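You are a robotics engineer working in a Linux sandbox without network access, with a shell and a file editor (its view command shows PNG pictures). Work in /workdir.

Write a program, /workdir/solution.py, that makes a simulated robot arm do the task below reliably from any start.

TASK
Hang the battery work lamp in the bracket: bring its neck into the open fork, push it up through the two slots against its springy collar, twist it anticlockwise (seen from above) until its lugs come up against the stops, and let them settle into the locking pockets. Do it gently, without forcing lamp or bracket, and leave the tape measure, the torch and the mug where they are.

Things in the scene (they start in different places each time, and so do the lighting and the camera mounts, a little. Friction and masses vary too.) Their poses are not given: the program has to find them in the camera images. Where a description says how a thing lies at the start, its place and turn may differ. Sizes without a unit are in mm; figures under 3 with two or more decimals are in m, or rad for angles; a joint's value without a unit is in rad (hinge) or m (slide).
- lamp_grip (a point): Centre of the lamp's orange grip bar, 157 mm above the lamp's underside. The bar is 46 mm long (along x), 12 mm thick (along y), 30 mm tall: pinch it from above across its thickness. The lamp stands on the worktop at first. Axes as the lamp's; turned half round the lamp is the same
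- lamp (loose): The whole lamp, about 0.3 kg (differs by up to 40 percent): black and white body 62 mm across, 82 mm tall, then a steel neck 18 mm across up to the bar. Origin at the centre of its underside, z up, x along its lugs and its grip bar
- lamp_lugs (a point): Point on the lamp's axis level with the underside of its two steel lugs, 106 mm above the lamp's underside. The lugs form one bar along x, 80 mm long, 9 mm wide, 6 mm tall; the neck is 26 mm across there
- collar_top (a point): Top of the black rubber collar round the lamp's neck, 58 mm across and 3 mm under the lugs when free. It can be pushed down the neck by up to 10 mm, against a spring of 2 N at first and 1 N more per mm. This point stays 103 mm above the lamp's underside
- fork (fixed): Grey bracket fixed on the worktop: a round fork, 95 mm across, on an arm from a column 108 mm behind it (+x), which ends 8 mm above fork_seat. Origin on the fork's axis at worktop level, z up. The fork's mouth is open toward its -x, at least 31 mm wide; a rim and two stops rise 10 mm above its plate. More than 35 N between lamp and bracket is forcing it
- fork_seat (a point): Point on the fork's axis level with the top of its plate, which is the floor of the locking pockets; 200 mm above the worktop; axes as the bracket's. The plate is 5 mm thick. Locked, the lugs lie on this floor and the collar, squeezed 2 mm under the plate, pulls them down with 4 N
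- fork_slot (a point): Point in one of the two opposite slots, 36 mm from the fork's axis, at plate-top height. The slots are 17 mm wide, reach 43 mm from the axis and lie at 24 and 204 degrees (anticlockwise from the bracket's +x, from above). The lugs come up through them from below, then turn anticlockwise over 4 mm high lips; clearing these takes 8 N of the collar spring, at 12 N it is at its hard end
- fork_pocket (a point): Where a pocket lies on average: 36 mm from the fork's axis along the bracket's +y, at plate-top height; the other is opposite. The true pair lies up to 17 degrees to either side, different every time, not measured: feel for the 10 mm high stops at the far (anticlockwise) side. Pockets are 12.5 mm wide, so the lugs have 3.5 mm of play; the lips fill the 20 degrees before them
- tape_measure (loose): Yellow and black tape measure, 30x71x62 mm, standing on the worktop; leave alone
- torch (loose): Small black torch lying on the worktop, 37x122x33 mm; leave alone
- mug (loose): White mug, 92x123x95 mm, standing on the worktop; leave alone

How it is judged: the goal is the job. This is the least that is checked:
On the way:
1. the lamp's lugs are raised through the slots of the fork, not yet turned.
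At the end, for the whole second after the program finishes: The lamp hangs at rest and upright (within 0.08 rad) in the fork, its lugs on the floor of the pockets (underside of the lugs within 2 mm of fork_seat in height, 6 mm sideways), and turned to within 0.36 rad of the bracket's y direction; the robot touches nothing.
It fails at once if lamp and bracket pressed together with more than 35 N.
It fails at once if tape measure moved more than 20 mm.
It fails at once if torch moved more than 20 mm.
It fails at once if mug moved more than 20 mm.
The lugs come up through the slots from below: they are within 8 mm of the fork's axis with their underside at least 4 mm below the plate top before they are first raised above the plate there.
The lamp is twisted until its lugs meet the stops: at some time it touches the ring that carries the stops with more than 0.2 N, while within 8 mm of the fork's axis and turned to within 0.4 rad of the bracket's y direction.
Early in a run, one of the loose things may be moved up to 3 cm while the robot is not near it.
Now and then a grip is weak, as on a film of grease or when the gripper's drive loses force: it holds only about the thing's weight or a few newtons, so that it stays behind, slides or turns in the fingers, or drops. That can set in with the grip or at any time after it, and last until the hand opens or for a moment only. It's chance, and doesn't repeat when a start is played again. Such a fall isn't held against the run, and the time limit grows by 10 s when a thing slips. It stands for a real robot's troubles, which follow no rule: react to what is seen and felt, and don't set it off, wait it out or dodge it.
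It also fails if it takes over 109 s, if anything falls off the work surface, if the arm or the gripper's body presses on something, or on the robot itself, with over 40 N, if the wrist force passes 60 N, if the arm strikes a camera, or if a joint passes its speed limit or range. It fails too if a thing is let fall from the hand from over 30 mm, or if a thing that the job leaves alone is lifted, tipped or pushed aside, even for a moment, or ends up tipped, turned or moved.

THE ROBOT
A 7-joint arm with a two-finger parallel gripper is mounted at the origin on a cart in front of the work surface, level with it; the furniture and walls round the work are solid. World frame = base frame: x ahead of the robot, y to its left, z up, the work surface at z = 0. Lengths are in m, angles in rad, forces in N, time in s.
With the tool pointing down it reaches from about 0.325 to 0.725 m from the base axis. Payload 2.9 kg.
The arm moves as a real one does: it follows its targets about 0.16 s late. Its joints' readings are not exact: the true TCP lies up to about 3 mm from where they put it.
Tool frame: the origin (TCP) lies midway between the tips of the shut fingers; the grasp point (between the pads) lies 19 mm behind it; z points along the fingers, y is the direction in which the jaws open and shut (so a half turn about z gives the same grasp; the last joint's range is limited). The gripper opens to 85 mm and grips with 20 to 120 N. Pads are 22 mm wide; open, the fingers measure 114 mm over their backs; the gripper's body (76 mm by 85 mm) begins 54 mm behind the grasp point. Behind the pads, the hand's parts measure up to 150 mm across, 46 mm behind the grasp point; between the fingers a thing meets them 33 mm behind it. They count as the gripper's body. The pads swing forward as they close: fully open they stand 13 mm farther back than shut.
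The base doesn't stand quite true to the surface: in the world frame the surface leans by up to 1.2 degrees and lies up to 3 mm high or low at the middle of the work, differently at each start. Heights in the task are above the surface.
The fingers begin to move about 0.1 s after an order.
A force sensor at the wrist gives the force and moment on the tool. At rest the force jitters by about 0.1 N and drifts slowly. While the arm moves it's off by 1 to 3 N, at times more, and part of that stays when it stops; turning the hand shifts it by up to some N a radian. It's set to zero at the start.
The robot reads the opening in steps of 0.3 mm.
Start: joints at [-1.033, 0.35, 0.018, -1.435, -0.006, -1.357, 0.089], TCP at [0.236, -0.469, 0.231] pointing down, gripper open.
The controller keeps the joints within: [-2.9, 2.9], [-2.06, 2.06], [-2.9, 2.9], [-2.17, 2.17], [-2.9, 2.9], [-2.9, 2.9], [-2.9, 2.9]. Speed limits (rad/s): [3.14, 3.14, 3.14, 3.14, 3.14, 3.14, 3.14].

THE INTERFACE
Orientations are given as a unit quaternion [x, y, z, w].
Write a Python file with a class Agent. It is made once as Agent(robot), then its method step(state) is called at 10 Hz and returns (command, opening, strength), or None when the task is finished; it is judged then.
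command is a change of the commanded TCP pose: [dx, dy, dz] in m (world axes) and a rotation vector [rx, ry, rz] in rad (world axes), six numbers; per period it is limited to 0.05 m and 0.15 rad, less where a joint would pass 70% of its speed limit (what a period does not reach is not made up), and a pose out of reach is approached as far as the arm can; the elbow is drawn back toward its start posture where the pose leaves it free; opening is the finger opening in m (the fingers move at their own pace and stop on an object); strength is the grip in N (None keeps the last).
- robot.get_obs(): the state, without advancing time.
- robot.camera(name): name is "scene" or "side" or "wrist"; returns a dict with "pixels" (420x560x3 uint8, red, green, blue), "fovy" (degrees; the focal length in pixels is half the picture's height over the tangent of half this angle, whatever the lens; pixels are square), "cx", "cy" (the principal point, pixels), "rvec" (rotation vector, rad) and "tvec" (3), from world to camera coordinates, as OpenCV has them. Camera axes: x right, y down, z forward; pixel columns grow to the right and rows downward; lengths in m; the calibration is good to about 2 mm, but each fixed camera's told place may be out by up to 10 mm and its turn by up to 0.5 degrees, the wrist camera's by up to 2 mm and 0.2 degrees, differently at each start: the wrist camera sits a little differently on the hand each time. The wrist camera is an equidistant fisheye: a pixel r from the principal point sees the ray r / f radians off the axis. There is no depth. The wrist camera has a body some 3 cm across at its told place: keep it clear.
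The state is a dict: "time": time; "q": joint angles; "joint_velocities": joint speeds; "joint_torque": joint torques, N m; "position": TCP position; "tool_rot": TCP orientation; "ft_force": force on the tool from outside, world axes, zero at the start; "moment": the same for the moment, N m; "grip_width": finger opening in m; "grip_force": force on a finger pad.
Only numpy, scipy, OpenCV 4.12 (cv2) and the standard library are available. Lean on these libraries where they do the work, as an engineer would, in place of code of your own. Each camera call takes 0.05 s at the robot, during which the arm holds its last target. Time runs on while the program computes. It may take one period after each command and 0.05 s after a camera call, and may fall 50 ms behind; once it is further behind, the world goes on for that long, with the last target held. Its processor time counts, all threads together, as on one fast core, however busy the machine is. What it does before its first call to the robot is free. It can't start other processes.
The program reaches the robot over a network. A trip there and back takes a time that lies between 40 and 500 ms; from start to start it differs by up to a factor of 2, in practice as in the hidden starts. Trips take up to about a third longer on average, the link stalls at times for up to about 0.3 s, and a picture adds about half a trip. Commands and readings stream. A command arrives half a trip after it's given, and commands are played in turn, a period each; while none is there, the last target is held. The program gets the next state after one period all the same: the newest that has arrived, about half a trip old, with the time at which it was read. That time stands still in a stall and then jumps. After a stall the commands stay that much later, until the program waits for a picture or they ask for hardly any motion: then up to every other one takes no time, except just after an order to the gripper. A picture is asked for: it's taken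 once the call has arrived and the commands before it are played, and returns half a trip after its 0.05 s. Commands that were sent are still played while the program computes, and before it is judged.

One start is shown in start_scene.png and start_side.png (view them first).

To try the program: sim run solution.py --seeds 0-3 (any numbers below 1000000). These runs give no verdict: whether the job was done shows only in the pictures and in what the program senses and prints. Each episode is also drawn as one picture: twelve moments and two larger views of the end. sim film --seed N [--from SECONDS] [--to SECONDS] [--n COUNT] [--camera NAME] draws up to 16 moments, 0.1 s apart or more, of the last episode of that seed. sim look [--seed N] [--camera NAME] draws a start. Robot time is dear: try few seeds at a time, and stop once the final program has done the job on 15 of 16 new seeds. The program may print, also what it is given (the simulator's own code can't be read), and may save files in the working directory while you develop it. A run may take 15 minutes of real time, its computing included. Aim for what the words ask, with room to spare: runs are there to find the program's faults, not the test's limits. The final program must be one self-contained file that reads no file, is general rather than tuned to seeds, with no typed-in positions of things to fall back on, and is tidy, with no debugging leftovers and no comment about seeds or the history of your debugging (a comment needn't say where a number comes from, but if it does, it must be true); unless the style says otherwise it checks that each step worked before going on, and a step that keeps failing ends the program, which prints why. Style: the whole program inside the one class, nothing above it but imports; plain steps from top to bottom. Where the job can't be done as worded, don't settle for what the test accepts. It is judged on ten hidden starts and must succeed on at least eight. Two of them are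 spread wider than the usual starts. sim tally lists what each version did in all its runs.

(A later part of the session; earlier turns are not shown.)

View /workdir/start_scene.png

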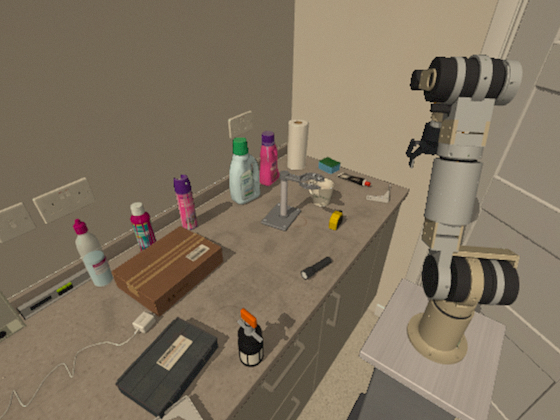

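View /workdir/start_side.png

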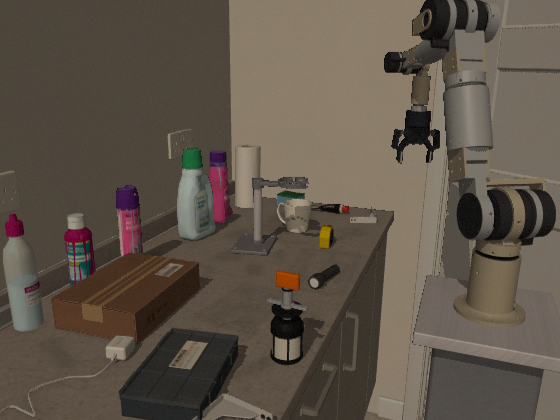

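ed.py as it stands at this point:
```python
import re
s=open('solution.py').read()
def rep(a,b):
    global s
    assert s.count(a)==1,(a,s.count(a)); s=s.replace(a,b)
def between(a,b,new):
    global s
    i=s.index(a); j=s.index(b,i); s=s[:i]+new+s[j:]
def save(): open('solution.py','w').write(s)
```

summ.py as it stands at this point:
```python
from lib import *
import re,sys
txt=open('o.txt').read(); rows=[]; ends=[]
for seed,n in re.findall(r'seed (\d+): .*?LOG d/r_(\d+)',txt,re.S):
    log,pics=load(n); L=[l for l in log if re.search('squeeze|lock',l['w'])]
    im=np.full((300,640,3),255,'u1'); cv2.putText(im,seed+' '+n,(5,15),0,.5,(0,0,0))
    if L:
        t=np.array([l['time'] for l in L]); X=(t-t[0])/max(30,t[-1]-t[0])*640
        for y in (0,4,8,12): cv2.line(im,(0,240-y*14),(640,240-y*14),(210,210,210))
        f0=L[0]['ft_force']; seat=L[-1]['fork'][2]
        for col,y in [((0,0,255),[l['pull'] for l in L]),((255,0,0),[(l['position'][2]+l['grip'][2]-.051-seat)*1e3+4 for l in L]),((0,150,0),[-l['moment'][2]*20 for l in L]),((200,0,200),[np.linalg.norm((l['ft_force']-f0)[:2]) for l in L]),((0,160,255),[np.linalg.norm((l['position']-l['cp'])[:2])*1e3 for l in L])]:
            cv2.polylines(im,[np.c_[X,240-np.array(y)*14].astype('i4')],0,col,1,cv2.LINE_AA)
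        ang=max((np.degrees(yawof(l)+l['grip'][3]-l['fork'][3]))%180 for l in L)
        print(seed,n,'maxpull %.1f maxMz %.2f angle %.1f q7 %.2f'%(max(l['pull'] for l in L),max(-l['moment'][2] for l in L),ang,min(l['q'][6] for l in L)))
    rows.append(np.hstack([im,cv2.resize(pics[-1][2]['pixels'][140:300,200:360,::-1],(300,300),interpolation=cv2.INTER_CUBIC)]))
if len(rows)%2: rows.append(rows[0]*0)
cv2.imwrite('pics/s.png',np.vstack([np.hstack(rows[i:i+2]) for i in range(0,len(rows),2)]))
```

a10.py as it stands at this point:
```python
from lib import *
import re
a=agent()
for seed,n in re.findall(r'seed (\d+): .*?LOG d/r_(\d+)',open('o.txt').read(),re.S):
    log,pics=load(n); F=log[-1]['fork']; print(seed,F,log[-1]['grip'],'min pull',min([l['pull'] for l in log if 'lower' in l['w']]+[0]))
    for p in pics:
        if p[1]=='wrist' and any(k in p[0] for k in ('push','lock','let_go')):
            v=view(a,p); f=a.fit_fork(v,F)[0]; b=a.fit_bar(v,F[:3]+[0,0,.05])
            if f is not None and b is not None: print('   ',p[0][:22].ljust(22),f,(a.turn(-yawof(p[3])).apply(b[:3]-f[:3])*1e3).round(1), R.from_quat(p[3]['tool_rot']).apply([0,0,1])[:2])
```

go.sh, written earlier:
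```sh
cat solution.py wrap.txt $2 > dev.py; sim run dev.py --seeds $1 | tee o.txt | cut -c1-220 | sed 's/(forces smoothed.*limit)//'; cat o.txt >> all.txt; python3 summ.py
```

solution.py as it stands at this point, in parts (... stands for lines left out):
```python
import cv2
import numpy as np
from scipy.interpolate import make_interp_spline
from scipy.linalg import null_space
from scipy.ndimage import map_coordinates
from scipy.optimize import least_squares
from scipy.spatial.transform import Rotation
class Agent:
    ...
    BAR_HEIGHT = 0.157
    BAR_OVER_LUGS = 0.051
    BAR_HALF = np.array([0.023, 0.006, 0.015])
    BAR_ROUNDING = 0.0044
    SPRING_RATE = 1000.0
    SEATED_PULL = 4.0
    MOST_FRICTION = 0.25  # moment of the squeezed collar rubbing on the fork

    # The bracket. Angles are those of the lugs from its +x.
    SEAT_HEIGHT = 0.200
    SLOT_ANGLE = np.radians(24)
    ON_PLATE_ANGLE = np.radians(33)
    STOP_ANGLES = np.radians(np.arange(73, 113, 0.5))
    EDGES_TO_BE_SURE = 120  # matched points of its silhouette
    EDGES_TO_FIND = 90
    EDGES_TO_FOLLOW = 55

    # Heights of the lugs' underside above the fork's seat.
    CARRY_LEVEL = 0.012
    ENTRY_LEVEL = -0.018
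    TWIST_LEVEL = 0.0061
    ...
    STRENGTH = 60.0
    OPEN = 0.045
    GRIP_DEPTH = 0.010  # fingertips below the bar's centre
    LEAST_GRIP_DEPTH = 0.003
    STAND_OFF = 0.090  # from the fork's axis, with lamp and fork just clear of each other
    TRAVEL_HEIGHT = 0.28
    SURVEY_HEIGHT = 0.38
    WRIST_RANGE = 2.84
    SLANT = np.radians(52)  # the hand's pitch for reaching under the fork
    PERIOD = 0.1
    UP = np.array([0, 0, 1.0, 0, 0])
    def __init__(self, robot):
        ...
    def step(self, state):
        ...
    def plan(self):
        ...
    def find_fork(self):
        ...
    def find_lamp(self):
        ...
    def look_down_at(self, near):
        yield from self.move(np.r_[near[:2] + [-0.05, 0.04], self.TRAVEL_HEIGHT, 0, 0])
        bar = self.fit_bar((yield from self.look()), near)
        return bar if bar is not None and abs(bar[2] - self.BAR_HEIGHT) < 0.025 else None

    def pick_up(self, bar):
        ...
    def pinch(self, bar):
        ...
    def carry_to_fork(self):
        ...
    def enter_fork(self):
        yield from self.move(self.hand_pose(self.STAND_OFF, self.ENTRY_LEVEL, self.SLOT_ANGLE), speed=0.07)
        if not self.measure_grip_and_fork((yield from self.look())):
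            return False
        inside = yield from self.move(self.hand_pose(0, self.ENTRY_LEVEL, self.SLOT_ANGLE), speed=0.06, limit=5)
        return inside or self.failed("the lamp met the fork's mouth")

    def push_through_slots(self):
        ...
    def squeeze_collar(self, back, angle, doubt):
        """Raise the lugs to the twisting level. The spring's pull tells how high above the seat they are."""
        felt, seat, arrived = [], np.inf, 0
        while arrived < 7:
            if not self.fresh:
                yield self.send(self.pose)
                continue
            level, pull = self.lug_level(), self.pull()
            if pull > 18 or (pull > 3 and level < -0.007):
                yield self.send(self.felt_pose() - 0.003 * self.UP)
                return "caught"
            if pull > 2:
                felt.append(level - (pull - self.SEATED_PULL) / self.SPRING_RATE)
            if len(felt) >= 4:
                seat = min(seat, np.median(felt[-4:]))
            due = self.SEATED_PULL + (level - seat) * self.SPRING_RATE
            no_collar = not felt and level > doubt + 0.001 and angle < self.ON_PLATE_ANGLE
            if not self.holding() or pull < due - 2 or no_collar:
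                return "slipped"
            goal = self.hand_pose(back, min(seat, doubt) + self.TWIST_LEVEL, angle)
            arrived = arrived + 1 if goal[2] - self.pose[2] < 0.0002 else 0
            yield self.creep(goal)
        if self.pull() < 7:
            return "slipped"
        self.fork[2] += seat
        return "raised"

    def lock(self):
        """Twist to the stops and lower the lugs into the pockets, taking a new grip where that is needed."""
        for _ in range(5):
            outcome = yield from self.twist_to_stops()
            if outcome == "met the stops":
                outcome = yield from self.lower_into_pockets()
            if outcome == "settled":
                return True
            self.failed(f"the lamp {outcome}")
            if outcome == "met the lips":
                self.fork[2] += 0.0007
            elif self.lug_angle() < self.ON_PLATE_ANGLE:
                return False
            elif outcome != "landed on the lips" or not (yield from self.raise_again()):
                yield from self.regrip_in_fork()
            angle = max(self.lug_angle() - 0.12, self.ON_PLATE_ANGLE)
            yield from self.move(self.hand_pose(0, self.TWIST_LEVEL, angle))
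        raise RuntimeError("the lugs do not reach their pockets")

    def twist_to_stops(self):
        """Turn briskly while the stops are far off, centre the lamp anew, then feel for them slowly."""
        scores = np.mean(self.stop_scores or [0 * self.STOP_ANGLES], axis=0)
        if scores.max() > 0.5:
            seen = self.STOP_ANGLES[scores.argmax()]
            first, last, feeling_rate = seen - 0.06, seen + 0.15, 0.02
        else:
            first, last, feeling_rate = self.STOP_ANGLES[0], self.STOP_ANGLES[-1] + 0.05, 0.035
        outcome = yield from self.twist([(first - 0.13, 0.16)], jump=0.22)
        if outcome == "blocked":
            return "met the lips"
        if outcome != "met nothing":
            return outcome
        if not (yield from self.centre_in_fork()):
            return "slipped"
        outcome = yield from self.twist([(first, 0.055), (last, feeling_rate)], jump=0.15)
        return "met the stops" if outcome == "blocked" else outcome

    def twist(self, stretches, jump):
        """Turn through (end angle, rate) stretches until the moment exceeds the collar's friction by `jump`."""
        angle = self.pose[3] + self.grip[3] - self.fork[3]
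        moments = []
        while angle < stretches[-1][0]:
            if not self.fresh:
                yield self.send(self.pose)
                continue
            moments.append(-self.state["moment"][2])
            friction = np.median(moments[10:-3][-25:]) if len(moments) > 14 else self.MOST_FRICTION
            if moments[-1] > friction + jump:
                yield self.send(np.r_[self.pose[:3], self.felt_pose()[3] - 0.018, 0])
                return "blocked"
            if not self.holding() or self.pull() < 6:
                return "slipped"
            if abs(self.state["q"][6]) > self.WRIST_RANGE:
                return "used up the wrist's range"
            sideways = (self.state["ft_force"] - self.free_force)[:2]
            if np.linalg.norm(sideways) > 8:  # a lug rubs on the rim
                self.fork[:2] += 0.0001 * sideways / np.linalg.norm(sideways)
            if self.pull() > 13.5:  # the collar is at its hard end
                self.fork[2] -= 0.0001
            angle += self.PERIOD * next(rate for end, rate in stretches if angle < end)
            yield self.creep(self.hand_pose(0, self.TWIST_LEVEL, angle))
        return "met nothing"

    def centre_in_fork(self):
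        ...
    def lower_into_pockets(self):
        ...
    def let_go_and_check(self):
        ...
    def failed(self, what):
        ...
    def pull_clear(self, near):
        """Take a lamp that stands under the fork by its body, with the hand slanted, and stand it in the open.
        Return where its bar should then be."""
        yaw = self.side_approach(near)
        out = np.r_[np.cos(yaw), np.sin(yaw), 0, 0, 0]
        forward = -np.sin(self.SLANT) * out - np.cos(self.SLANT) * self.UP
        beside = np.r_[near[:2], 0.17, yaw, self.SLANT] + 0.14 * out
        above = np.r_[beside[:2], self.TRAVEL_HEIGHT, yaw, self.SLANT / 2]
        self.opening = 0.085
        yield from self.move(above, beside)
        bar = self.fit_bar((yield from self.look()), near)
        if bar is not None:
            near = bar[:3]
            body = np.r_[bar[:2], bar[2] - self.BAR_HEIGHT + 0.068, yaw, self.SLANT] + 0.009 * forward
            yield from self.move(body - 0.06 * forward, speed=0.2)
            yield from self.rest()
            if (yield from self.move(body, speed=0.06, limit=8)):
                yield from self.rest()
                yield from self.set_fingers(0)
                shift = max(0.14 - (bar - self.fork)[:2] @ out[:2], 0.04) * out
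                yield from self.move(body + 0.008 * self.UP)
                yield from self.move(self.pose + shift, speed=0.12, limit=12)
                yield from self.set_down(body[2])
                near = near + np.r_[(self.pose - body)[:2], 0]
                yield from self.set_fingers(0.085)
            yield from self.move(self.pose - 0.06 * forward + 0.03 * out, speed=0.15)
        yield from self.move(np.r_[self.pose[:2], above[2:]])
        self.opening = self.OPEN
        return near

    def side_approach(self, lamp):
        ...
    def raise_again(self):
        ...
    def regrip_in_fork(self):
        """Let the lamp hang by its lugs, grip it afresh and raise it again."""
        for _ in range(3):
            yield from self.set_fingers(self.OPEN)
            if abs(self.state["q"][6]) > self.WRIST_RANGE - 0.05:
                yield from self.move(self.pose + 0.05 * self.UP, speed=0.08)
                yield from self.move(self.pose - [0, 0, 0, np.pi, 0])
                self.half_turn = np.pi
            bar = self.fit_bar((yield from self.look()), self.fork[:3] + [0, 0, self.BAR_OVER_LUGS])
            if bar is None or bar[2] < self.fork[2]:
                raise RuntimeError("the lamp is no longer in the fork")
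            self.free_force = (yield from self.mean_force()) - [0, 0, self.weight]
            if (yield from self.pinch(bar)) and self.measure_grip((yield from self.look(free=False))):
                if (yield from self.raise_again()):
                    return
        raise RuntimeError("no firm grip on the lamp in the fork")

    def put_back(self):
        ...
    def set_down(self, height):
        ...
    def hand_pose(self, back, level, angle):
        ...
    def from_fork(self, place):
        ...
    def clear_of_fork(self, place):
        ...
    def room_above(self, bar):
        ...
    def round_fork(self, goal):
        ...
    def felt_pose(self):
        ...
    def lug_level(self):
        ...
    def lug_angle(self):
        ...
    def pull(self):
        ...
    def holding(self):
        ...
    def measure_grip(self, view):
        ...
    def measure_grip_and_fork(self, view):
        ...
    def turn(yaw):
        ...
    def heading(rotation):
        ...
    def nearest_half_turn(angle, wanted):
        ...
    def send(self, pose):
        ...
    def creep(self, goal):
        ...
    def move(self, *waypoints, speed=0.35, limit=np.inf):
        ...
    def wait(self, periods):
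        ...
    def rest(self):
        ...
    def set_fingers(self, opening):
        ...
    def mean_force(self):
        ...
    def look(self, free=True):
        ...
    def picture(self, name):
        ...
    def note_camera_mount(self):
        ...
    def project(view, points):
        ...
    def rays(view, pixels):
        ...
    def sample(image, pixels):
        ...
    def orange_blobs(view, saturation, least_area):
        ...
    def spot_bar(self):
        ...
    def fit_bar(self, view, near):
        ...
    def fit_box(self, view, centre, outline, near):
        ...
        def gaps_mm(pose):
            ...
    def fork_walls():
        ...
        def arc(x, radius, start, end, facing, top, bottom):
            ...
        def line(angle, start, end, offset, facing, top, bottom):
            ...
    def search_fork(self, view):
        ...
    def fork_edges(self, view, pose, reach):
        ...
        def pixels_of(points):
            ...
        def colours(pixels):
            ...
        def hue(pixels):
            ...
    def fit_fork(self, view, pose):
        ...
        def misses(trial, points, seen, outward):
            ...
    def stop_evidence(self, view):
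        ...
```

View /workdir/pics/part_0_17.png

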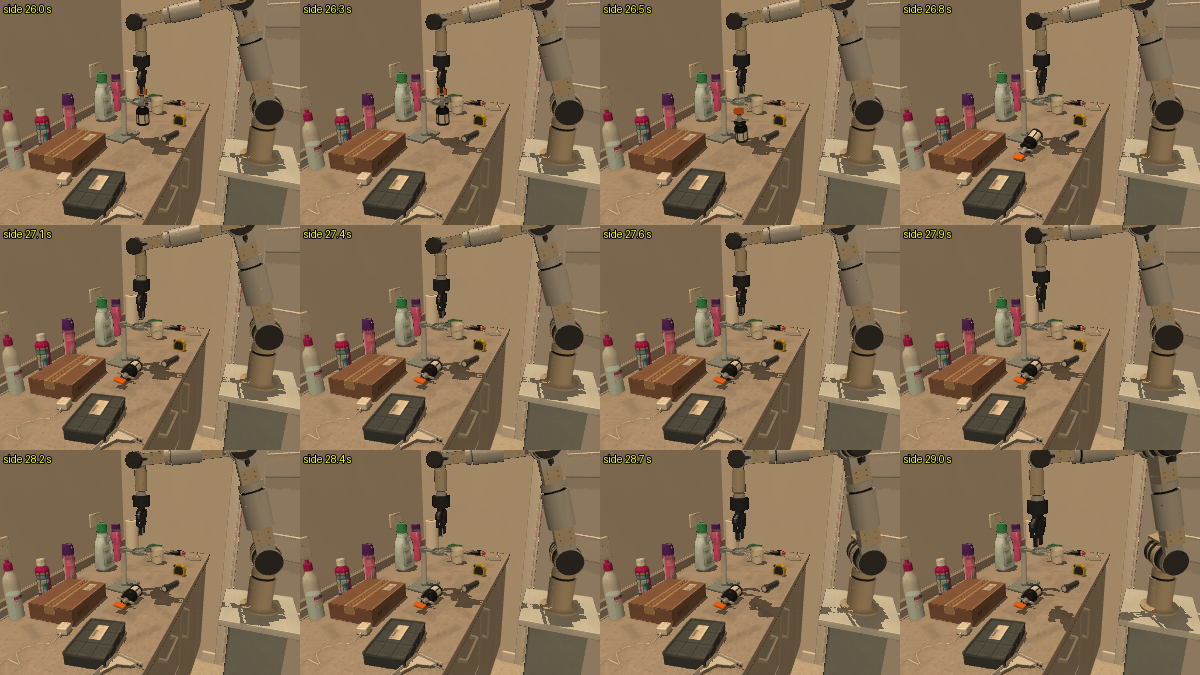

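```bash
cd /workdir; python3 - <<'E'
from ed import *
rep('''        felt, seat, arrived = [], np.inf, 0
        while arrived < 7:''','''        felt, seat, arrived, waited = [], np.inf, 0, 0
        while arrived < 5 and waited < 25:''')
rep('''            goal = self.hand_pose(back, min(seat, doubt) + self.TWIST_LEVEL, angle)
            arrived = arrived + 1 if goal[2] - self.pose[2] < 0.0002 else 0
''','''            goal = self.hand_pose(back, min(seat, doubt) + self.TWIST_LEVEL, angle)
            arrived += goal[2] - self.state["position"][2] < 0.0007
            waited += goal[2] - self.pose[2] < 0.0002
''')
rep('self.fork[2] += seat','self.fork[2] += min(seat, doubt)')
rep('''The spring's pull tells how high above the seat they are."""''','''The spring's pull tells where the seat really is,
        which may be up to `doubt` higher than thought."""''')
rep('abs(self.state["q"][6]) > self.WRIST_RANGE:','self.state["q"][6] < -self.WRIST_RANGE:')
rep('abs(self.state["q"][6]) > self.WRIST_RANGE - 0.05:','self.state["q"][6] < 0.05 - self.WRIST_RANGE:')
rep('''        bar = self.fit_bar((yield from self.look()), near)
        return bar if''','''        return (yield from self.standing_bar(near))

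    def standing_bar(self, near):
        bar = self.fit_bar((yield from self.look()), near)
        return bar if''')
rep('''        bar = self.fit_bar((yield from self.look()), near)
        if bar is not None:''','''        bar = yield from self.standing_bar(near)
        if bar is not None:''')
rep('''        yield from self.move(self.hand_pose(self.STAND_OFF, self.ENTRY_LEVEL, self.SLOT_ANGLE), speed=0.07)
''','''        before_mouth = self.hand_pose(self.STAND_OFF, self.ENTRY_LEVEL, self.SLOT_ANGLE)
        if not (yield from self.move(before_mouth, speed=0.07, limit=6)):
            return self.failed("the lamp met something in front of the fork")
''')
rep('speed=0.06, limit=5','speed=0.06, limit=6')
save()
E
mk(){ cat > fault.txt <<E
_B2 = Agent
class Agent(_B2):
    _n = 0
    $3
    def step(s, st):
        out = super().step(st)
        if s._n or '$1' in s._where(): s._n += 1
        if out is not None and $2 <= s._n < $2 + 3: return out[0], 0.02, out[2]
        return out
E
}
mk /twist 35; bash go.sh 18 fault.txt; cp o.txt o1.txt
mk none 35 "WRIST_RANGE = 1.0"; bash go.sh 5 fault.txt; cat o.txt >> o1.txt; cp o1.txt o.txt; python3 summ.py >/dev/null; python3 a10.py
```

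View /workdir/pics/s.png

```text
seed 18: ran (97.06 s, 0.61 s of it while the program computed)
  peaks : {'wrist_N': 19.44, 'joint_speed': 0.44}
  printed:
    LOG d/r_173117.pkl
      5.9 fork [ 0.6229 -0.0887  0.2039  0.3236] 161 grip None
      5.9 fork [ 0.6229 -0.0887  0.204   0.3237] 160 grip None
      10.2 bar [ 0.4162  0.2339  0.1583 -0.6392]
      12.2 bar [ 0.4172  0.2353  0.1579 -0.6315]
    35.7 s: the lamp slipped
      37.2 bar [ 0.6213 -0.0933  0.2554 -1.8918]
    56.0 s: the lamp landed on the lips
    64.7 s: the lamp landed on the lips
    67.6 s: the lamp slipped
      69.6 bar [ 0.623  -0.0873  0.2576  1.8025]
      77.1 bar [ 0.6215 -0.0871  0.2576 -1.35  ]
      95.6 bar [ 0.6236 -0.0885  0.253   1.9434]
    The lamp hangs locked in the bracket.
seed 18 drawn, picture: /workdir/pics/film_29_18.png
1 run
18 173117 maxpull 14.4 maxMz 0.45 angle 94.8 q7 -2.00
seed 5: ran (62.18 s, 0.14 s of it while the program computed)
  peaks : {'wrist_N': 15.58, 'joint_speed': 0.37}
  printed:
    LOG d/r_723513.pkl
      3.3 fork [ 0.4891 -0.0692  0.1959 -0.3163] 129 grip None
      5.9 bar [0.5421 0.1195 0.1562 0.9671]
      8.6 bar [ 0.5436  0.1197  0.1568 -2.1691]
    34.0 s: the lamp used up the wrist's range
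      41.0 bar [ 0.4883 -0.0685  0.2506  1.0004]
      48.3 fork [ 0.4884 -0.069   0.1952 -0.3284] 74 grip [ 0.0004 -0.0003  0.0113  3.1363]
      60.8 bar [ 0.4888 -0.0693  0.2465  1.2067]
    The lamp hangs locked in the bracket.
seed 5 drawn, picture: /workdir/pics/film_30_5.png
1 run
5 723513 maxpull 11.2 maxMz 0.30 angle 177.3 q7 -1.06
18 [ 0.6239 -0.0881  0.2019  0.317 ] [-0.0007  0.0007  0.0097 -0.0001] min pull -6.9411993851454925
    push_through_slots/loo [ 0.6229 -0.0906  0.2022  0.3172] [-0.4 -1.7 33.1] [0.0002 0.0001]
    lock/regrip_in_fork/lo [ 0.6245 -0.0906  0.2021  0.3216] [-3.4  2.4 53.3] [-0.0029  0.0001]
    lock/regrip_in_fork/lo [ 0.6244 -0.0906  0.2023  0.3216] [-3.6  1.7 53.3] [-0.001   0.0001]
    lock/twist_to_stops/ce [ 0.6256 -0.0901  0.2026  0.321 ] [ 0.   0.4 56.8] [0.0072 0.0005]
    lock/lower_into_pocket [ 0.626  -0.09    0.2027  0.3242] [ 0.3 -0.  52.6] [-0.0015 -0.0022]
    lock/twist_to_stops/ce [ 0.6258 -0.0901  0.2023  0.3237] [ 0.2 -0.8 55.7] [ 0.0021 -0.0006]
    lock/lower_into_pocket [ 0.626  -0.09    0.2024  0.3253] [ 0.1 -0.1 53. ] [-0.0002 -0.0007]
    lock/twist_to_stops/ce [ 0.6258 -0.0901  0.2026  0.3229] [ 0.1  0.  56.7] [ 0.0007 -0.0007]
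    lock/regrip_in_fork/lo [ 0.6258 -0.0902  0.2022  0.3241] [ 1.1  0.6 55.4] [ 0.0001 -0.0001]
    lock/regrip_in_fork/lo [ 0.6257 -0.0903  0.2022  0.3233] [ 1.1  0.4 55.4] [ 0.0023 -0.0001]
    lock/regrip_in_fork/lo [ 0.6257 -0.0902  0.2021  0.325 ] [ 1.6  2.1 55.5] [ 0.0002 -0.0021]
    lock/regrip_in_fork/lo [ 0.6257 -0.0904  0.2021  0.3242] [ 1.5  1.8 55.5] [0.0022 0.0015]
    lock/twist_to_stops/ce [ 0.6257 -0.0902  0.2023  0.323 ] [-0.3 -1.3 55.6] [0.0018 0.0001]
    lock/lower_into_pocket [ 0.6259 -0.0901  0.2026  0.3242] [-0.4 -0.3 50.8] [ 0.0014 -0.    ]
    let_go_and_check/look/ [ 0.6259 -0.0897  0.2024  0.3235] [-0.4  0.4 50.6] [-0.001   0.0004]
5 [ 0.4884 -0.0691  0.1963 -0.3238] [ 0.0005 -0.0002  0.0112  3.138 ] min pull 0
    push_through_slots/loo [ 0.4886 -0.0703  0.1956 -0.3239] [-0.4 -0.3 32.1] [-0.     0.001]
    lock/twist_to_stops/ce [ 0.4894 -0.0698  0.195  -0.3189] [-0.4  0.9 58. ] [-0.0001  0.0003]
    lock/regrip_in_fork/lo [ 0.4875 -0.068   0.1956 -0.3315] [ 0.1 -0.1 55. ] [-0.0028  0.0001]
    lock/regrip_in_fork/lo [ 0.4874 -0.0684  0.1953 -0.3284] [ 0.1 -0.2 55.9] [-0.0031 -0.0001]
    lock/twist_to_stops/ce [ 0.4874 -0.0685  0.1953 -0.3284] [ 0.4  1.1 58.4] [0.0012 0.0002]
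    lock/lower_into_pocket [ 0.4875 -0.0686  0.195  -0.331 ] [-0.1  0.2 52.8] [0.0003 0.0007]
    let_go_and_check/look/ [ 0.4874 -0.0681  0.1956 -0.3328] [ 0.5  0.7 50.9] [-0.0002  0.0005]
```

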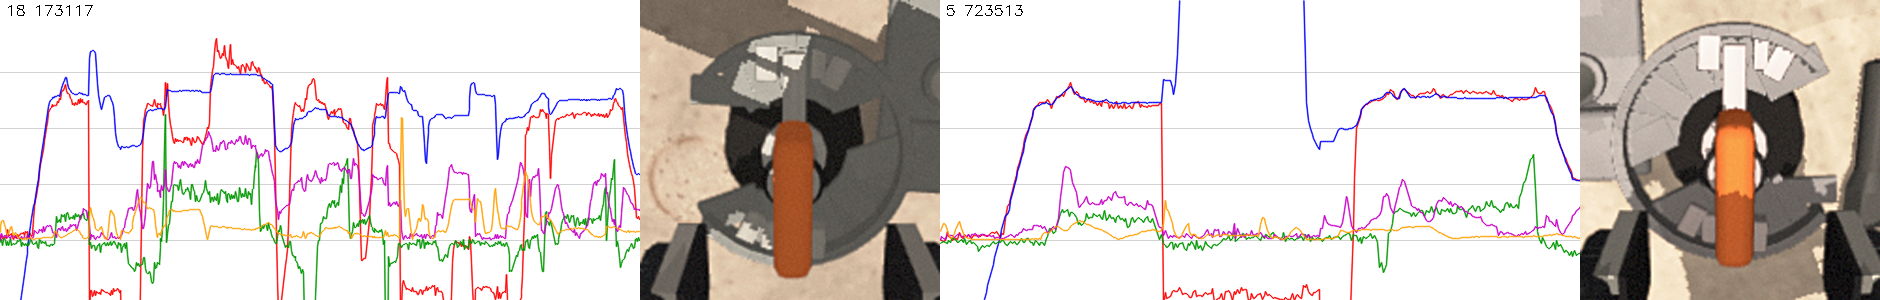

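```bash
cd /workdir; python3 - <<'E'
from ed import *
between('''        scores = np.mean(self.stop_scores''','''            first, last, feeling_rate = seen''','''        seen = self.seen_stop_angle()
        if seen is not None:
''')
rep('''    def twist(self, stretches''','''    def seen_stop_angle(self):
        """Roughly where the lugs will meet the stops, or None if the pictures left it unclear."""
        scores = np.mean(self.stop_scores or [0 * self.STOP_ANGLES], axis=0)
        return self.STOP_ANGLES[scores.argmax()] if scores.max() > 0.5 else None

    def twist(self, stretches''')
rep('self.lug_angle() - 0.12,','self.lug_angle() - 0.06,')
rep('''grip it afresh and raise it again."""
''','''grip it afresh and raise it again."""
        stops = self.seen_stop_angle()
        if stops is not None and abs(stops - self.LIPS_LEAD - self.lug_angle()) < 0.14:
            # Let go here, the lamp could hang askew with only one lug on its lip.
            back = self.lug_angle() - max(stops - self.LIPS_LEAD - 0.14, self.ON_PLATE_ANGLE)
            yield from self.move(np.r_[self.pose[:3], self.felt_pose()[3] - back, 0])
            yield from self.rest()
''')
rep('''    EDGES_TO_BE_SURE =''','''    LIPS_LEAD = np.radians(42)  # the lugs reach the lips this far before the stops
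    EDGES_TO_BE_SURE =''')
save()
E
cat > fault.txt <<E
_B2 = Agent
class Agent(_B2):
    _n = 0
    def step(s, st):
        out = super().step(st)
        if s._n or '/twist' in s._where(): s._n += 1
        if out is not None and 35 <= s._n < 38: return out[0], 0.02, out[2]
        return out
E
bash go.sh 18 fault.txt; sed -n 1,480p solution.py; awk 'length>120' solution.py
```

View /workdir/pics/s.png

```text
seed 18: ran (61.27 s, 0.51 s of it while the program computed)
  peaks : {'wrist_N': 15.93, 'joint_speed': 0.48}
  printed:
    LOG d/r_173117.pkl
      5.8 fork [ 0.6228 -0.0888  0.2039  0.3233] 160 grip None
      5.8 fork [ 0.6228 -0.0888  0.2039  0.324 ] 158 grip None
      5.8 fork [ 0.6228 -0.0888  0.204   0.3232] 159 grip None
      10.1 bar [ 0.4161  0.2338  0.1573 -0.6405]
      12.2 bar [ 0.4172  0.2353  0.1579 -0.6324]
    35.7 s: the lamp slipped
      38.6 bar [ 0.6236 -0.09    0.2538  1.0763]
      59.8 bar [ 0.623  -0.088   0.2531  1.9141]
    The lamp hangs locked in the bracket.
seed 18 drawn, picture: /workdir/pics/film_31_18.png
1 run
18 173117 maxpull 12.9 maxMz 0.18 angle 92.6 q7 -1.96
import cv2
import numpy as np
from scipy.interpolate import make_interp_spline
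from scipy.linalg import null_space
from scipy.ndimage import map_coordinates
from scipy.optimize import least_squares
from scipy.spatial.transform import Rotation


class Agent:
    """Hangs the work lamp in its bayonet bracket.

    The job is written as generators that yield one command per period; plan() lists the steps.
    A thing's pose is [x, y, z, yaw]. A hand pose is [x, y, z, yaw, pitch], pointing down at pitch 0.
    """

    # The lamp.
    BAR_HEIGHT = 0.157
    BAR_OVER_LUGS = 0.051
    BAR_HALF = np.array([0.023, 0.006, 0.015])
    BAR_ROUNDING = 0.0044
    SPRING_RATE = 1000.0
    SEATED_PULL = 4.0
    MOST_FRICTION = 0.25  # moment of the squeezed collar rubbing on the fork

    # The bracket. Angles are those of the lugs from its +x.
    SEAT_HEIGHT = 0.200
    SLOT_ANGLE = np.radians(24)
    ON_PLATE_ANGLE = np.radians(33)
    STOP_ANGLES = np.radians(np.arange(73, 113, 0.5))
    LIPS_LEAD = np.radians(42)  # the lugs reach the lips this far before the stops
    EDGES_TO_BE_SURE = 120  # matched points of its silhouette
    EDGES_TO_FIND = 90
    EDGES_TO_FOLLOW = 55

    # Heights of the lugs' underside above the fork's seat.
    CARRY_LEVEL = 0.012
    ENTRY_LEVEL = -0.018
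    TWIST_LEVEL = 0.0061

    # The hand.
    STRENGTH = 60.0
    OPEN = 0.045
    GRIP_DEPTH = 0.010  # fingertips below the bar's centre
    LEAST_GRIP_DEPTH = 0.003
    STAND_OFF = 0.090  # from the fork's axis, with lamp and fork just clear of each other
    TRAVEL_HEIGHT = 0.28
    SURVEY_HEIGHT = 0.38
    WRIST_RANGE = 2.84
    SLANT = np.radians(52)  # the hand's pitch for reaching under the fork
    PERIOD = 0.1
    UP = np.array([0, 0, 1.0, 0, 0])

    def __init__(self, robot):
        self.robot = robot
        self.walls = self.fork_walls()
        self.state = robot.get_obs()
        self.fresh = True  # False while the link stalls and the state is an old one
        self.opening = self.OPEN
        self.sent_position = np.array(self.state["position"])
        self.sent_turn = Rotation.from_quat(self.state["tool_rot"])
        self.pose = np.r_[self.sent_position, self.heading(self.sent_turn), 0]
        self.rest_errors = []  # reading minus command, each time the arm stood free
        self.trim = np.zeros(6)
        self.mount = None  # the tool's place and turn in the wrist camera's frame
        self.camera_error = np.zeros(3)  # of the wrist camera's told place, in its own frame
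        self.fork = None  # pose of the fork's seat
        self.sighting = None  # the fork's pose as last seen, and the hand's yaw then
        self.stop_scores = []  # one row over STOP_ANGLES for each close view of the fork
        self.grip = None  # pose of the held bar relative to the hand
        self.half_turn = 0.0  # how far the hand was turned back round the lamp to free the wrist
        self.stand = None  # pose of the bar where the lamp last stood
        self.weight = 0.0
        self.free_force = np.zeros(3)  # wrist force with the lamp hanging free in the hand
        self.steps = self.plan()

    def step(self, state):
        self.fresh = state["time"] > self.state["time"]
        self.state = state
        try:
            command = next(self.steps, None)
        except RuntimeError as reason:
            print(f"Giving up: {reason}.")
            return None
        return None if command is None else (command, self.opening, self.STRENGTH)

    # ------------------------------------------------------------------ the job

    def plan(self):
        self.note_camera_mount()
        yield from self.find_fork()
        for _ in range(4):
            bar = yield from self.find_lamp()
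            hung = ((yield from self.pick_up(bar))
                    and (yield from self.carry_to_fork())
                    and (yield from self.enter_fork())
                    and (yield from self.push_through_slots())
                    and (yield from self.lock()))
            if hung:
                yield from self.let_go_and_check()
                return
            yield from self.put_back()
        raise RuntimeError("the lamp is not hung after four attempts")

    def find_fork(self):
        """Look down from above the middle of the arm's reach, then from its other parts."""
        fits = []
        for x, y in ((0.49, -0.1), (0.57, -0.15), (0.55, 0.1), (0.39, -0.2)):
            yield from self.move([x, y, self.SURVEY_HEIGHT, 0, 0])
            view = yield from self.look()
            fits += [self.fit_fork(view, guess) for guess in self.search_fork(view)]
            self.fork, matched = max(fits, key=lambda fit: fit[1])
            if matched >= self.EDGES_TO_BE_SURE:
                break
        if matched < self.EDGES_TO_FIND:
            raise RuntimeError("the bracket is not to be seen")
        self.sighting = self.fork.copy(), self.pose[3]

    def find_lamp(self):
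        """Return the pose of the lamp's bar, once the lamp stands where the hand can come down on it."""
        for _ in range(3):
            for near in self.spot_bar():
                bar = None
                if self.from_fork(near) > 0.06:
                    bar = yield from self.look_down_at(near)
                if self.from_fork(near) < 0.16 and not self.room_above(bar):
                    near = yield from self.pull_clear(near if bar is None else bar[:3])
                    bar = yield from self.look_down_at(near)
                if self.room_above(bar):
                    return bar
            yield from self.move(np.r_[self.pose[:2], self.SURVEY_HEIGHT, self.pose[3:]])
        raise RuntimeError("the lamp is not seen standing where it can be picked up")

    def look_down_at(self, near):
        yield from self.move(np.r_[near[:2] + [-0.05, 0.04], self.TRAVEL_HEIGHT, 0, 0])
        return (yield from self.standing_bar(near))

    def standing_bar(self, near):
        bar = self.fit_bar((yield from self.look()), near)
        return bar if bar is not None and abs(bar[2] - self.BAR_HEIGHT) < 0.025 else None

    def pick_up(self, bar):
        yaw = self.nearest_half_turn(bar[3], self.fork[3] + self.SLOT_ANGLE)
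        yield from self.move(np.r_[bar[:2], bar[2] + 0.06, yaw, 0])
        bar = self.fit_bar((yield from self.look()), bar[:3])
        if bar is None:
            return self.failed("lost sight of the lamp's bar")
        self.stand = bar
        empty = yield from self.mean_force()
        if not (yield from self.pinch(bar)):
            return False
        yield from self.move(self.pose + 0.02 * self.UP, speed=0.06)
        if not self.measure_grip((yield from self.look())):
            return False
        self.weight = empty[2] - (yield from self.mean_force())[2]
        return self.weight > 1 or self.failed("the lamp's weight is not felt")

    def pinch(self, bar):
        """Lower the open fingers round the bar and shut them."""
        goal = np.r_[bar[:2], bar[2] - self.GRIP_DEPTH, self.nearest_half_turn(bar[3], self.pose[3]), 0]
        if not (yield from self.move(goal, speed=0.08, limit=8)):
            return self.failed("the fingers met something on the way to the bar")
        yield from self.rest()
        yield from self.set_fingers(0)
        return self.holding() or self.failed("the fingers did not shut on the bar")

    def carry_to_fork(self):
        goal = self.hand_pose(self.STAND_OFF + 0.01, self.CARRY_LEVEL, self.SLOT_ANGLE)
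        if self.from_fork(self.pose) < self.STAND_OFF + 0.005:
            yield from self.move(np.r_[self.clear_of_fork(self.pose), self.pose[2:]], speed=0.08)
        yield from self.move(np.r_[self.pose[:2], goal[2], self.pose[3:]], speed=0.15)
        yield from self.move(*self.round_fork(goal), speed=0.25)
        return self.measure_grip_and_fork((yield from self.look()))

    def enter_fork(self):
        before_mouth = self.hand_pose(self.STAND_OFF, self.ENTRY_LEVEL, self.SLOT_ANGLE)
        if not (yield from self.move(before_mouth, speed=0.07, limit=6)):
            return self.failed("the lamp met something in front of the fork")
        if not self.measure_grip_and_fork((yield from self.look())):
            return False
        inside = yield from self.move(self.hand_pose(0, self.ENTRY_LEVEL, self.SLOT_ANGLE), speed=0.06, limit=6)
        return inside or self.failed("the lamp met the fork's mouth")

    def push_through_slots(self):
        """Centre the lugs under the slots and raise them; if they catch, try nearer the open mouth."""
        for back in (0.0005, 0.002, 0.0035):
            if not self.measure_grip_and_fork((yield from self.look())):
                return False
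            self.free_force = yield from self.mean_force()
            outcome = yield from self.squeeze_collar(back, self.SLOT_ANGLE, doubt=0.004)
            if outcome == "raised":
                return True
            self.failed(f"the lamp {outcome} on the way up")
            if outcome == "slipped":
                return False
            yield from self.move(self.hand_pose(back, self.ENTRY_LEVEL, self.SLOT_ANGLE))
        return False

    def squeeze_collar(self, back, angle, doubt):
        """Raise the lugs to the twisting level. The spring's pull tells where the seat really is,
        which may be up to `doubt` higher than thought."""
        felt, seat, arrived, waited = [], np.inf, 0, 0
        while arrived < 5 and waited < 25:
            if not self.fresh:
                yield self.send(self.pose)
                continue
            level, pull = self.lug_level(), self.pull()
            if pull > 18 or (pull > 3 and level < -0.007):
                yield self.send(self.felt_pose() - 0.003 * self.UP)
                return "caught"
            if pull > 2:
                felt.append(level - (pull - self.SEATED_PULL) / self.SPRING_RATE)
            if len(felt) >= 4:
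                seat = min(seat, np.median(felt[-4:]))
            due = self.SEATED_PULL + (level - seat) * self.SPRING_RATE
            no_collar = not felt and level > doubt + 0.001 and angle < self.ON_PLATE_ANGLE
            if not self.holding() or pull < due - 2 or no_collar:
                return "slipped"
            goal = self.hand_pose(back, min(seat, doubt) + self.TWIST_LEVEL, angle)
            arrived += goal[2] - self.state["position"][2] < 0.0007
            waited += goal[2] - self.pose[2] < 0.0002
            yield self.creep(goal)
        if self.pull() < 7:
            return "slipped"
        self.fork[2] += min(seat, doubt)
        return "raised"

    def lock(self):
        """Twist to the stops and lower the lugs into the pockets, taking a new grip where that is needed."""
        for _ in range(5):
            outcome = yield from self.twist_to_stops()
            if outcome == "met the stops":
                outcome = yield from self.lower_into_pockets()
            if outcome == "settled":
                return True
            self.failed(f"the lamp {outcome}")
            if outcome == "met the lips":
                self.fork[2] += 0.0007
            elif self.lug_angle() < self.ON_PLATE_ANGLE:
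                return False
            elif outcome != "landed on the lips" or not (yield from self.raise_again()):
                yield from self.regrip_in_fork()
            angle = max(self.lug_angle() - 0.06, self.ON_PLATE_ANGLE)
            yield from self.move(self.hand_pose(0, self.TWIST_LEVEL, angle))
        raise RuntimeError("the lugs do not reach their pockets")

    def twist_to_stops(self):
        """Turn briskly while the stops are far off, centre the lamp anew, then feel for them slowly."""
        seen = self.seen_stop_angle()
        if seen is not None:
            first, last, feeling_rate = seen - 0.06, seen + 0.15, 0.02
        else:
            first, last, feeling_rate = self.STOP_ANGLES[0], self.STOP_ANGLES[-1] + 0.05, 0.035
        outcome = yield from self.twist([(first - 0.13, 0.16)], jump=0.22)
        if outcome == "blocked":
            return "met the lips"
        if outcome != "met nothing":
            return outcome
        if not (yield from self.centre_in_fork()):
            return "slipped"
        outcome = yield from self.twist([(first, 0.055), (last, feeling_rate)], jump=0.15)
        return "met the stops" if outcome == "blocked" else outcome

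    def seen_stop_angle(self):
        """Roughly where the lugs will meet the stops, or None if the pictures left it unclear."""
        scores = np.mean(self.stop_scores or [0 * self.STOP_ANGLES], axis=0)
        return self.STOP_ANGLES[scores.argmax()] if scores.max() > 0.5 else None

    def twist(self, stretches, jump):
        """Turn through (end angle, rate) stretches until the moment exceeds the collar's friction by `jump`."""
        angle = self.pose[3] + self.grip[3] - self.fork[3]
        moments = []
        while angle < stretches[-1][0]:
            if not self.fresh:
                yield self.send(self.pose)
                continue
            moments.append(-self.state["moment"][2])
            friction = np.median(moments[10:-3][-25:]) if len(moments) > 14 else self.MOST_FRICTION
            if moments[-1] > friction + jump:
                yield self.send(np.r_[self.pose[:3], self.felt_pose()[3] - 0.018, 0])
                return "blocked"
            if not self.holding() or self.pull() < 6:
                return "slipped"
            if self.state["q"][6] < -self.WRIST_RANGE:
                return "used up the wrist's range"
            sideways = (self.state["ft_force"] - self.free_force)[:2]
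            if np.linalg.norm(sideways) > 8:  # a lug rubs on the rim
                self.fork[:2] += 0.0001 * sideways / np.linalg.norm(sideways)
            if self.pull() > 13.5:  # the collar is at its hard end
                self.fork[2] -= 0.0001
            angle += self.PERIOD * next(rate for end, rate in stretches if angle < end)
            yield self.creep(self.hand_pose(0, self.TWIST_LEVEL, angle))
        return "met nothing"

    def centre_in_fork(self):
        """Measure lamp and fork again. If the fork seems to have moved as the hand turned, the camera
        sits off its told place by an amount that follows from that; correct it."""
        view = yield from self.look(free=False)
        fork, matched = self.fit_fork(view, self.fork)
        if matched >= self.EDGES_TO_FOLLOW:
            first_fork, first_yaw = self.sighting
            yaw = self.felt_pose()[3]
            if abs(yaw - first_yaw) > 0.5:
                swing = (self.turn(yaw).as_matrix() - self.turn(first_yaw).as_matrix())[:2, :2]
                error = self.turn(yaw).apply([*np.linalg.solve(swing, (fork - first_fork)[:2]), 0])
                self.camera_error += view["rot"] @ error
                view["origin"] -= error
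                fork[:3] -= error
                self.sighting = fork, yaw
            self.fork[:2] = fork[:2]
        return self.measure_grip(view)

    def lower_into_pockets(self):
        """Go down until the lugs take over the spring's pull, which must happen well below the lips' tops."""
        lowest = self.hand_pose(0, -0.006, 0)[2]
        while self.pull() > 1.5 and self.lug_level() > 0.0012 and self.pose[2] > lowest:
            yield self.send(self.pose - 0.0003 * self.fresh * self.UP)
        level = 0.0005 if self.pull() > 1.5 else self.lug_level() + 0.0005
        yield self.send(np.r_[self.pose[:2], self.hand_pose(0, level, 0)[2], self.pose[3:]])
        if not self.measure_grip((yield from self.look(free=False))):
            return "slipped"
        return "settled" if self.lug_level() < 0.002 else "landed on the lips"

    def let_go_and_check(self):
        yield from self.set_fingers(self.OPEN)
        yield from self.move(self.pose + 0.05 * self.UP, speed=0.08)
        seated = self.fork + [0, 0, self.BAR_OVER_LUGS, np.pi / 2]
        bar = self.fit_bar((yield from self.look()), seated[:3])
        if (bar is None or np.linalg.norm(bar[:3] - seated[:3]) > 0.008
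                or abs(self.nearest_half_turn(bar[3] - seated[3], 0)) > 0.38):
            raise RuntimeError("the released lamp is not seen in its locked place")
        print("The lamp hangs locked in the bracket.")

    # ------------------------------------------------------------------ recovery

    def failed(self, what):
        print(f"{self.state['time']:.1f} s: {what}")
        return False

    def pull_clear(self, near):
        """Take a lamp that stands under the fork by its body, with the hand slanted, and stand it in the open.
        Return where its bar should then be."""
        yaw = self.side_approach(near)
        out = np.r_[np.cos(yaw), np.sin(yaw), 0, 0, 0]
        forward = -np.sin(self.SLANT) * out - np.cos(self.SLANT) * self.UP
        beside = np.r_[near[:2], 0.17, yaw, self.SLANT] + 0.14 * out
        above = np.r_[beside[:2], self.TRAVEL_HEIGHT, yaw, self.SLANT / 2]
        self.opening = 0.085
        yield from self.move(above, beside)
        bar = yield from self.standing_bar(near)
        if bar is not None:
            near = bar[:3]
            body = np.r_[bar[:2], bar[2] - self.BAR_HEIGHT + 0.068, yaw, self.SLANT] + 0.009 * forward
            yield from self.move(body - 0.06 * forward, speed=0.2)
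            yield from self.rest()
            if (yield from self.move(body, speed=0.06, limit=8)):
                yield from self.rest()
                yield from self.set_fingers(0)
                shift = max(0.14 - (bar - self.fork)[:2] @ out[:2], 0.04) * out
                yield from self.move(body + 0.008 * self.UP)
                yield from self.move(self.pose + shift, speed=0.12, limit=12)
                yield from self.set_down(body[2])
                near = near + np.r_[(self.pose - body)[:2], 0]
                yield from self.set_fingers(0.085)
            yield from self.move(self.pose - 0.06 * forward + 0.03 * out, speed=0.15)
        yield from self.move(np.r_[self.pose[:2], above[2:]])
        self.opening = self.OPEN
        return near

    def side_approach(self, lamp):
        """Heading from the lamp to a slanted hand: near the fork's mouth, with the wrist well out from the base."""
        reach, wrist_back, least_wrist_reach = np.linalg.norm(lamp[:2]), 0.3, 0.43
        cosine = (least_wrist_reach ** 2 - reach ** 2 - wrist_back ** 2) / (2 * reach * wrist_back)
        return np.arctan2(lamp[1], lamp[0]) + np.arccos(np.clip(cosine, -0.75, 0))

    def raise_again(self):
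        return (yield from self.squeeze_collar(0, self.lug_angle(), doubt=0.001)) == "raised"

    def regrip_in_fork(self):
        """Let the lamp hang by its lugs, grip it afresh and raise it again."""
        stops = self.seen_stop_angle()
        if stops is not None and abs(stops - self.LIPS_LEAD - self.lug_angle()) < 0.14:
            # Let go here, the lamp could hang askew with only one lug on its lip.
            back = self.lug_angle() - max(stops - self.LIPS_LEAD - 0.14, self.ON_PLATE_ANGLE)
            yield from self.move(np.r_[self.pose[:3], self.felt_pose()[3] - back, 0])
            yield from self.rest()
        for _ in range(3):
            yield from self.set_fingers(self.OPEN)
            if self.state["q"][6] < 0.05 - self.WRIST_RANGE:
                yield from self.move(self.pose + 0.05 * self.UP, speed=0.08)
                yield from self.move(self.pose - [0, 0, 0, np.pi, 0])
                self.half_turn = np.pi
            bar = self.fit_bar((yield from self.look()), self.fork[:3] + [0, 0, self.BAR_OVER_LUGS])
            if bar is None or bar[2] < self.fork[2]:
                raise RuntimeError("the lamp is no longer in the fork")
            self.free_force = (yield from self.mean_force()) - [0, 0, self.weight]
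            if (yield from self.pinch(bar)) and self.measure_grip((yield from self.look(free=False))):
                if (yield from self.raise_again()):
                    return
        raise RuntimeError("no firm grip on the lamp in the fork")

    def put_back(self):
        """Leave the fork, stand the lamp where it was if it is still held, and raise the open hand."""
        if self.holding() and self.grip is not None:
            if self.from_fork(self.pose) < self.STAND_OFF - 0.01 and self.lug_level() > 2 * self.ENTRY_LEVEL:
                self.measure_grip(self.picture("wrist"))
                below = self.hand_pose(self.STAND_OFF + 0.01, self.ENTRY_LEVEL, self.SLOT_ANGLE)
                yield from self.move(np.r_[self.pose[:3], below[3:]])
                yield from self.move(np.r_[self.pose[:2], below[2:]], speed=0.03)
                yield from self.move(below, speed=0.08)
            height = self.hand_pose(0, self.CARRY_LEVEL, 0)[2]
            if np.linalg.norm(self.pose[:2] - self.stand[:2]) > 0.02:
                yield from self.move(np.r_[self.pose[:2], height, self.pose[3:]], speed=0.08)
                above = np.r_[self.clear_of_fork(self.stand), height, self.pose[3:]]
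                yield from self.move(*self.round_fork(above), speed=0.25)
            self.measure_grip((yield from self.look()))
            if self.holding():
                yield from self.set_down(self.stand[2] - self.grip[2])
        yield from self.set_fingers(self.OPEN)
        yield from self.move(np.r_[self.pose[:2], self.TRAVEL_HEIGHT, self.pose[3:]], speed=0.2)

    def set_down(self, height):
        """Lower the hand to just above the given height, then gently until the worktop bears the lamp."""
        yield from self.move(np.r_[self.pose[:2], min(self.pose[2], height + 0.005), self.pose[3:]], speed=0.12)
        yield from self.rest()
        yield from self.move(np.r_[self.pose[:2], height - 0.004, self.pose[3:]], speed=0.01, limit=2)

    # ------------------------------------------------------------------ lamp, hand and fork

    def hand_pose(self, back, level, angle):
        """The hand pose that puts the held lugs `back` out of the mouth, `level` above the seat, at `angle`."""
        yaw = self.fork[3] + angle - self.grip[3]
        bar = self.fork[:3] + self.turn(self.fork[3]).apply([-back, 0, level + self.BAR_OVER_LUGS])
        return np.r_[bar - self.turn(yaw).apply(self.grip[:3]), yaw, 0]

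    def from_fork(self, place):
        return np.linalg.norm(place[:2] - self.fork[:2])

    def clear_of_fork(self, place):
        """The nearest x, y to the place at which the lamp can go up or down past the fork."""
        return self.fork[:2] + (place[:2] - self.fork[:2]) * max(1, (self.STAND_OFF + 0.01) / self.from_fork(place))

    def room_above(self, bar):
        """Whether the hand can come down on this bar without meeting the bracket."""
        if bar is None:
            return False
        walls = self.turn(self.fork[3]).apply(self.walls[0]) + self.fork[:3]
        along, across, _ = abs(self.turn(-bar[3]).apply(walls - bar[:3])).T
        return not np.any((along < 0.03) & (across < 0.08))

    def round_fork(self, goal):
        """Waypoints to the goal that keep a carried lamp clear of the fork."""
        line = np.linspace(self.pose, goal, 50)
        local = self.turn(-self.fork[3]).apply(line[:, :3] - self.fork[:3])
        if np.hypot(local[:, 0], local[:, 1]).min() > self.STAND_OFF + 0.005:
            return [goal]
        corner = self.fork[:3] + self.turn(self.fork[3]).apply([-0.11, 0.11 * np.sign(local[:, 1].mean()), 0])
        nearest = line[np.linalg.norm(line[:, :2] - corner[:2], axis=1).argmin()]
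        return [np.r_[corner[:2], nearest[2:]], goal]

    def felt_pose(self):
        yaw = self.heading(Rotation.from_quat(self.state["tool_rot"]))
        return np.r_[self.state["position"], self.nearest_half_turn(yaw, self.pose[3]), self.pose[4]]

    def lug_level(self):
        return self.state["position"][2] + self.grip[2] - self.BAR_OVER_LUGS - self.fork[2]

    def lug_angle(self):
        return self.felt_pose()[3] + self.grip[3] - self.fork[3]

    def pull(self):
        return self.free_force[2] - self.state["ft_force"][2]

    def holding(self):
        return self.opening == 0 and 0.008 < self.state["grip_width"] < 0.0145

    def measure_grip(self, view):
        """See where the bar sits in the fingers; False if it is gone, loosely held or has slid too far."""
        position = view["origin"] + (self.mount[0] + self.camera_error) @ view["rot"]
        yaw = self.heading(Rotation.from_matrix(view["rot"].T) * self.mount[1])
```

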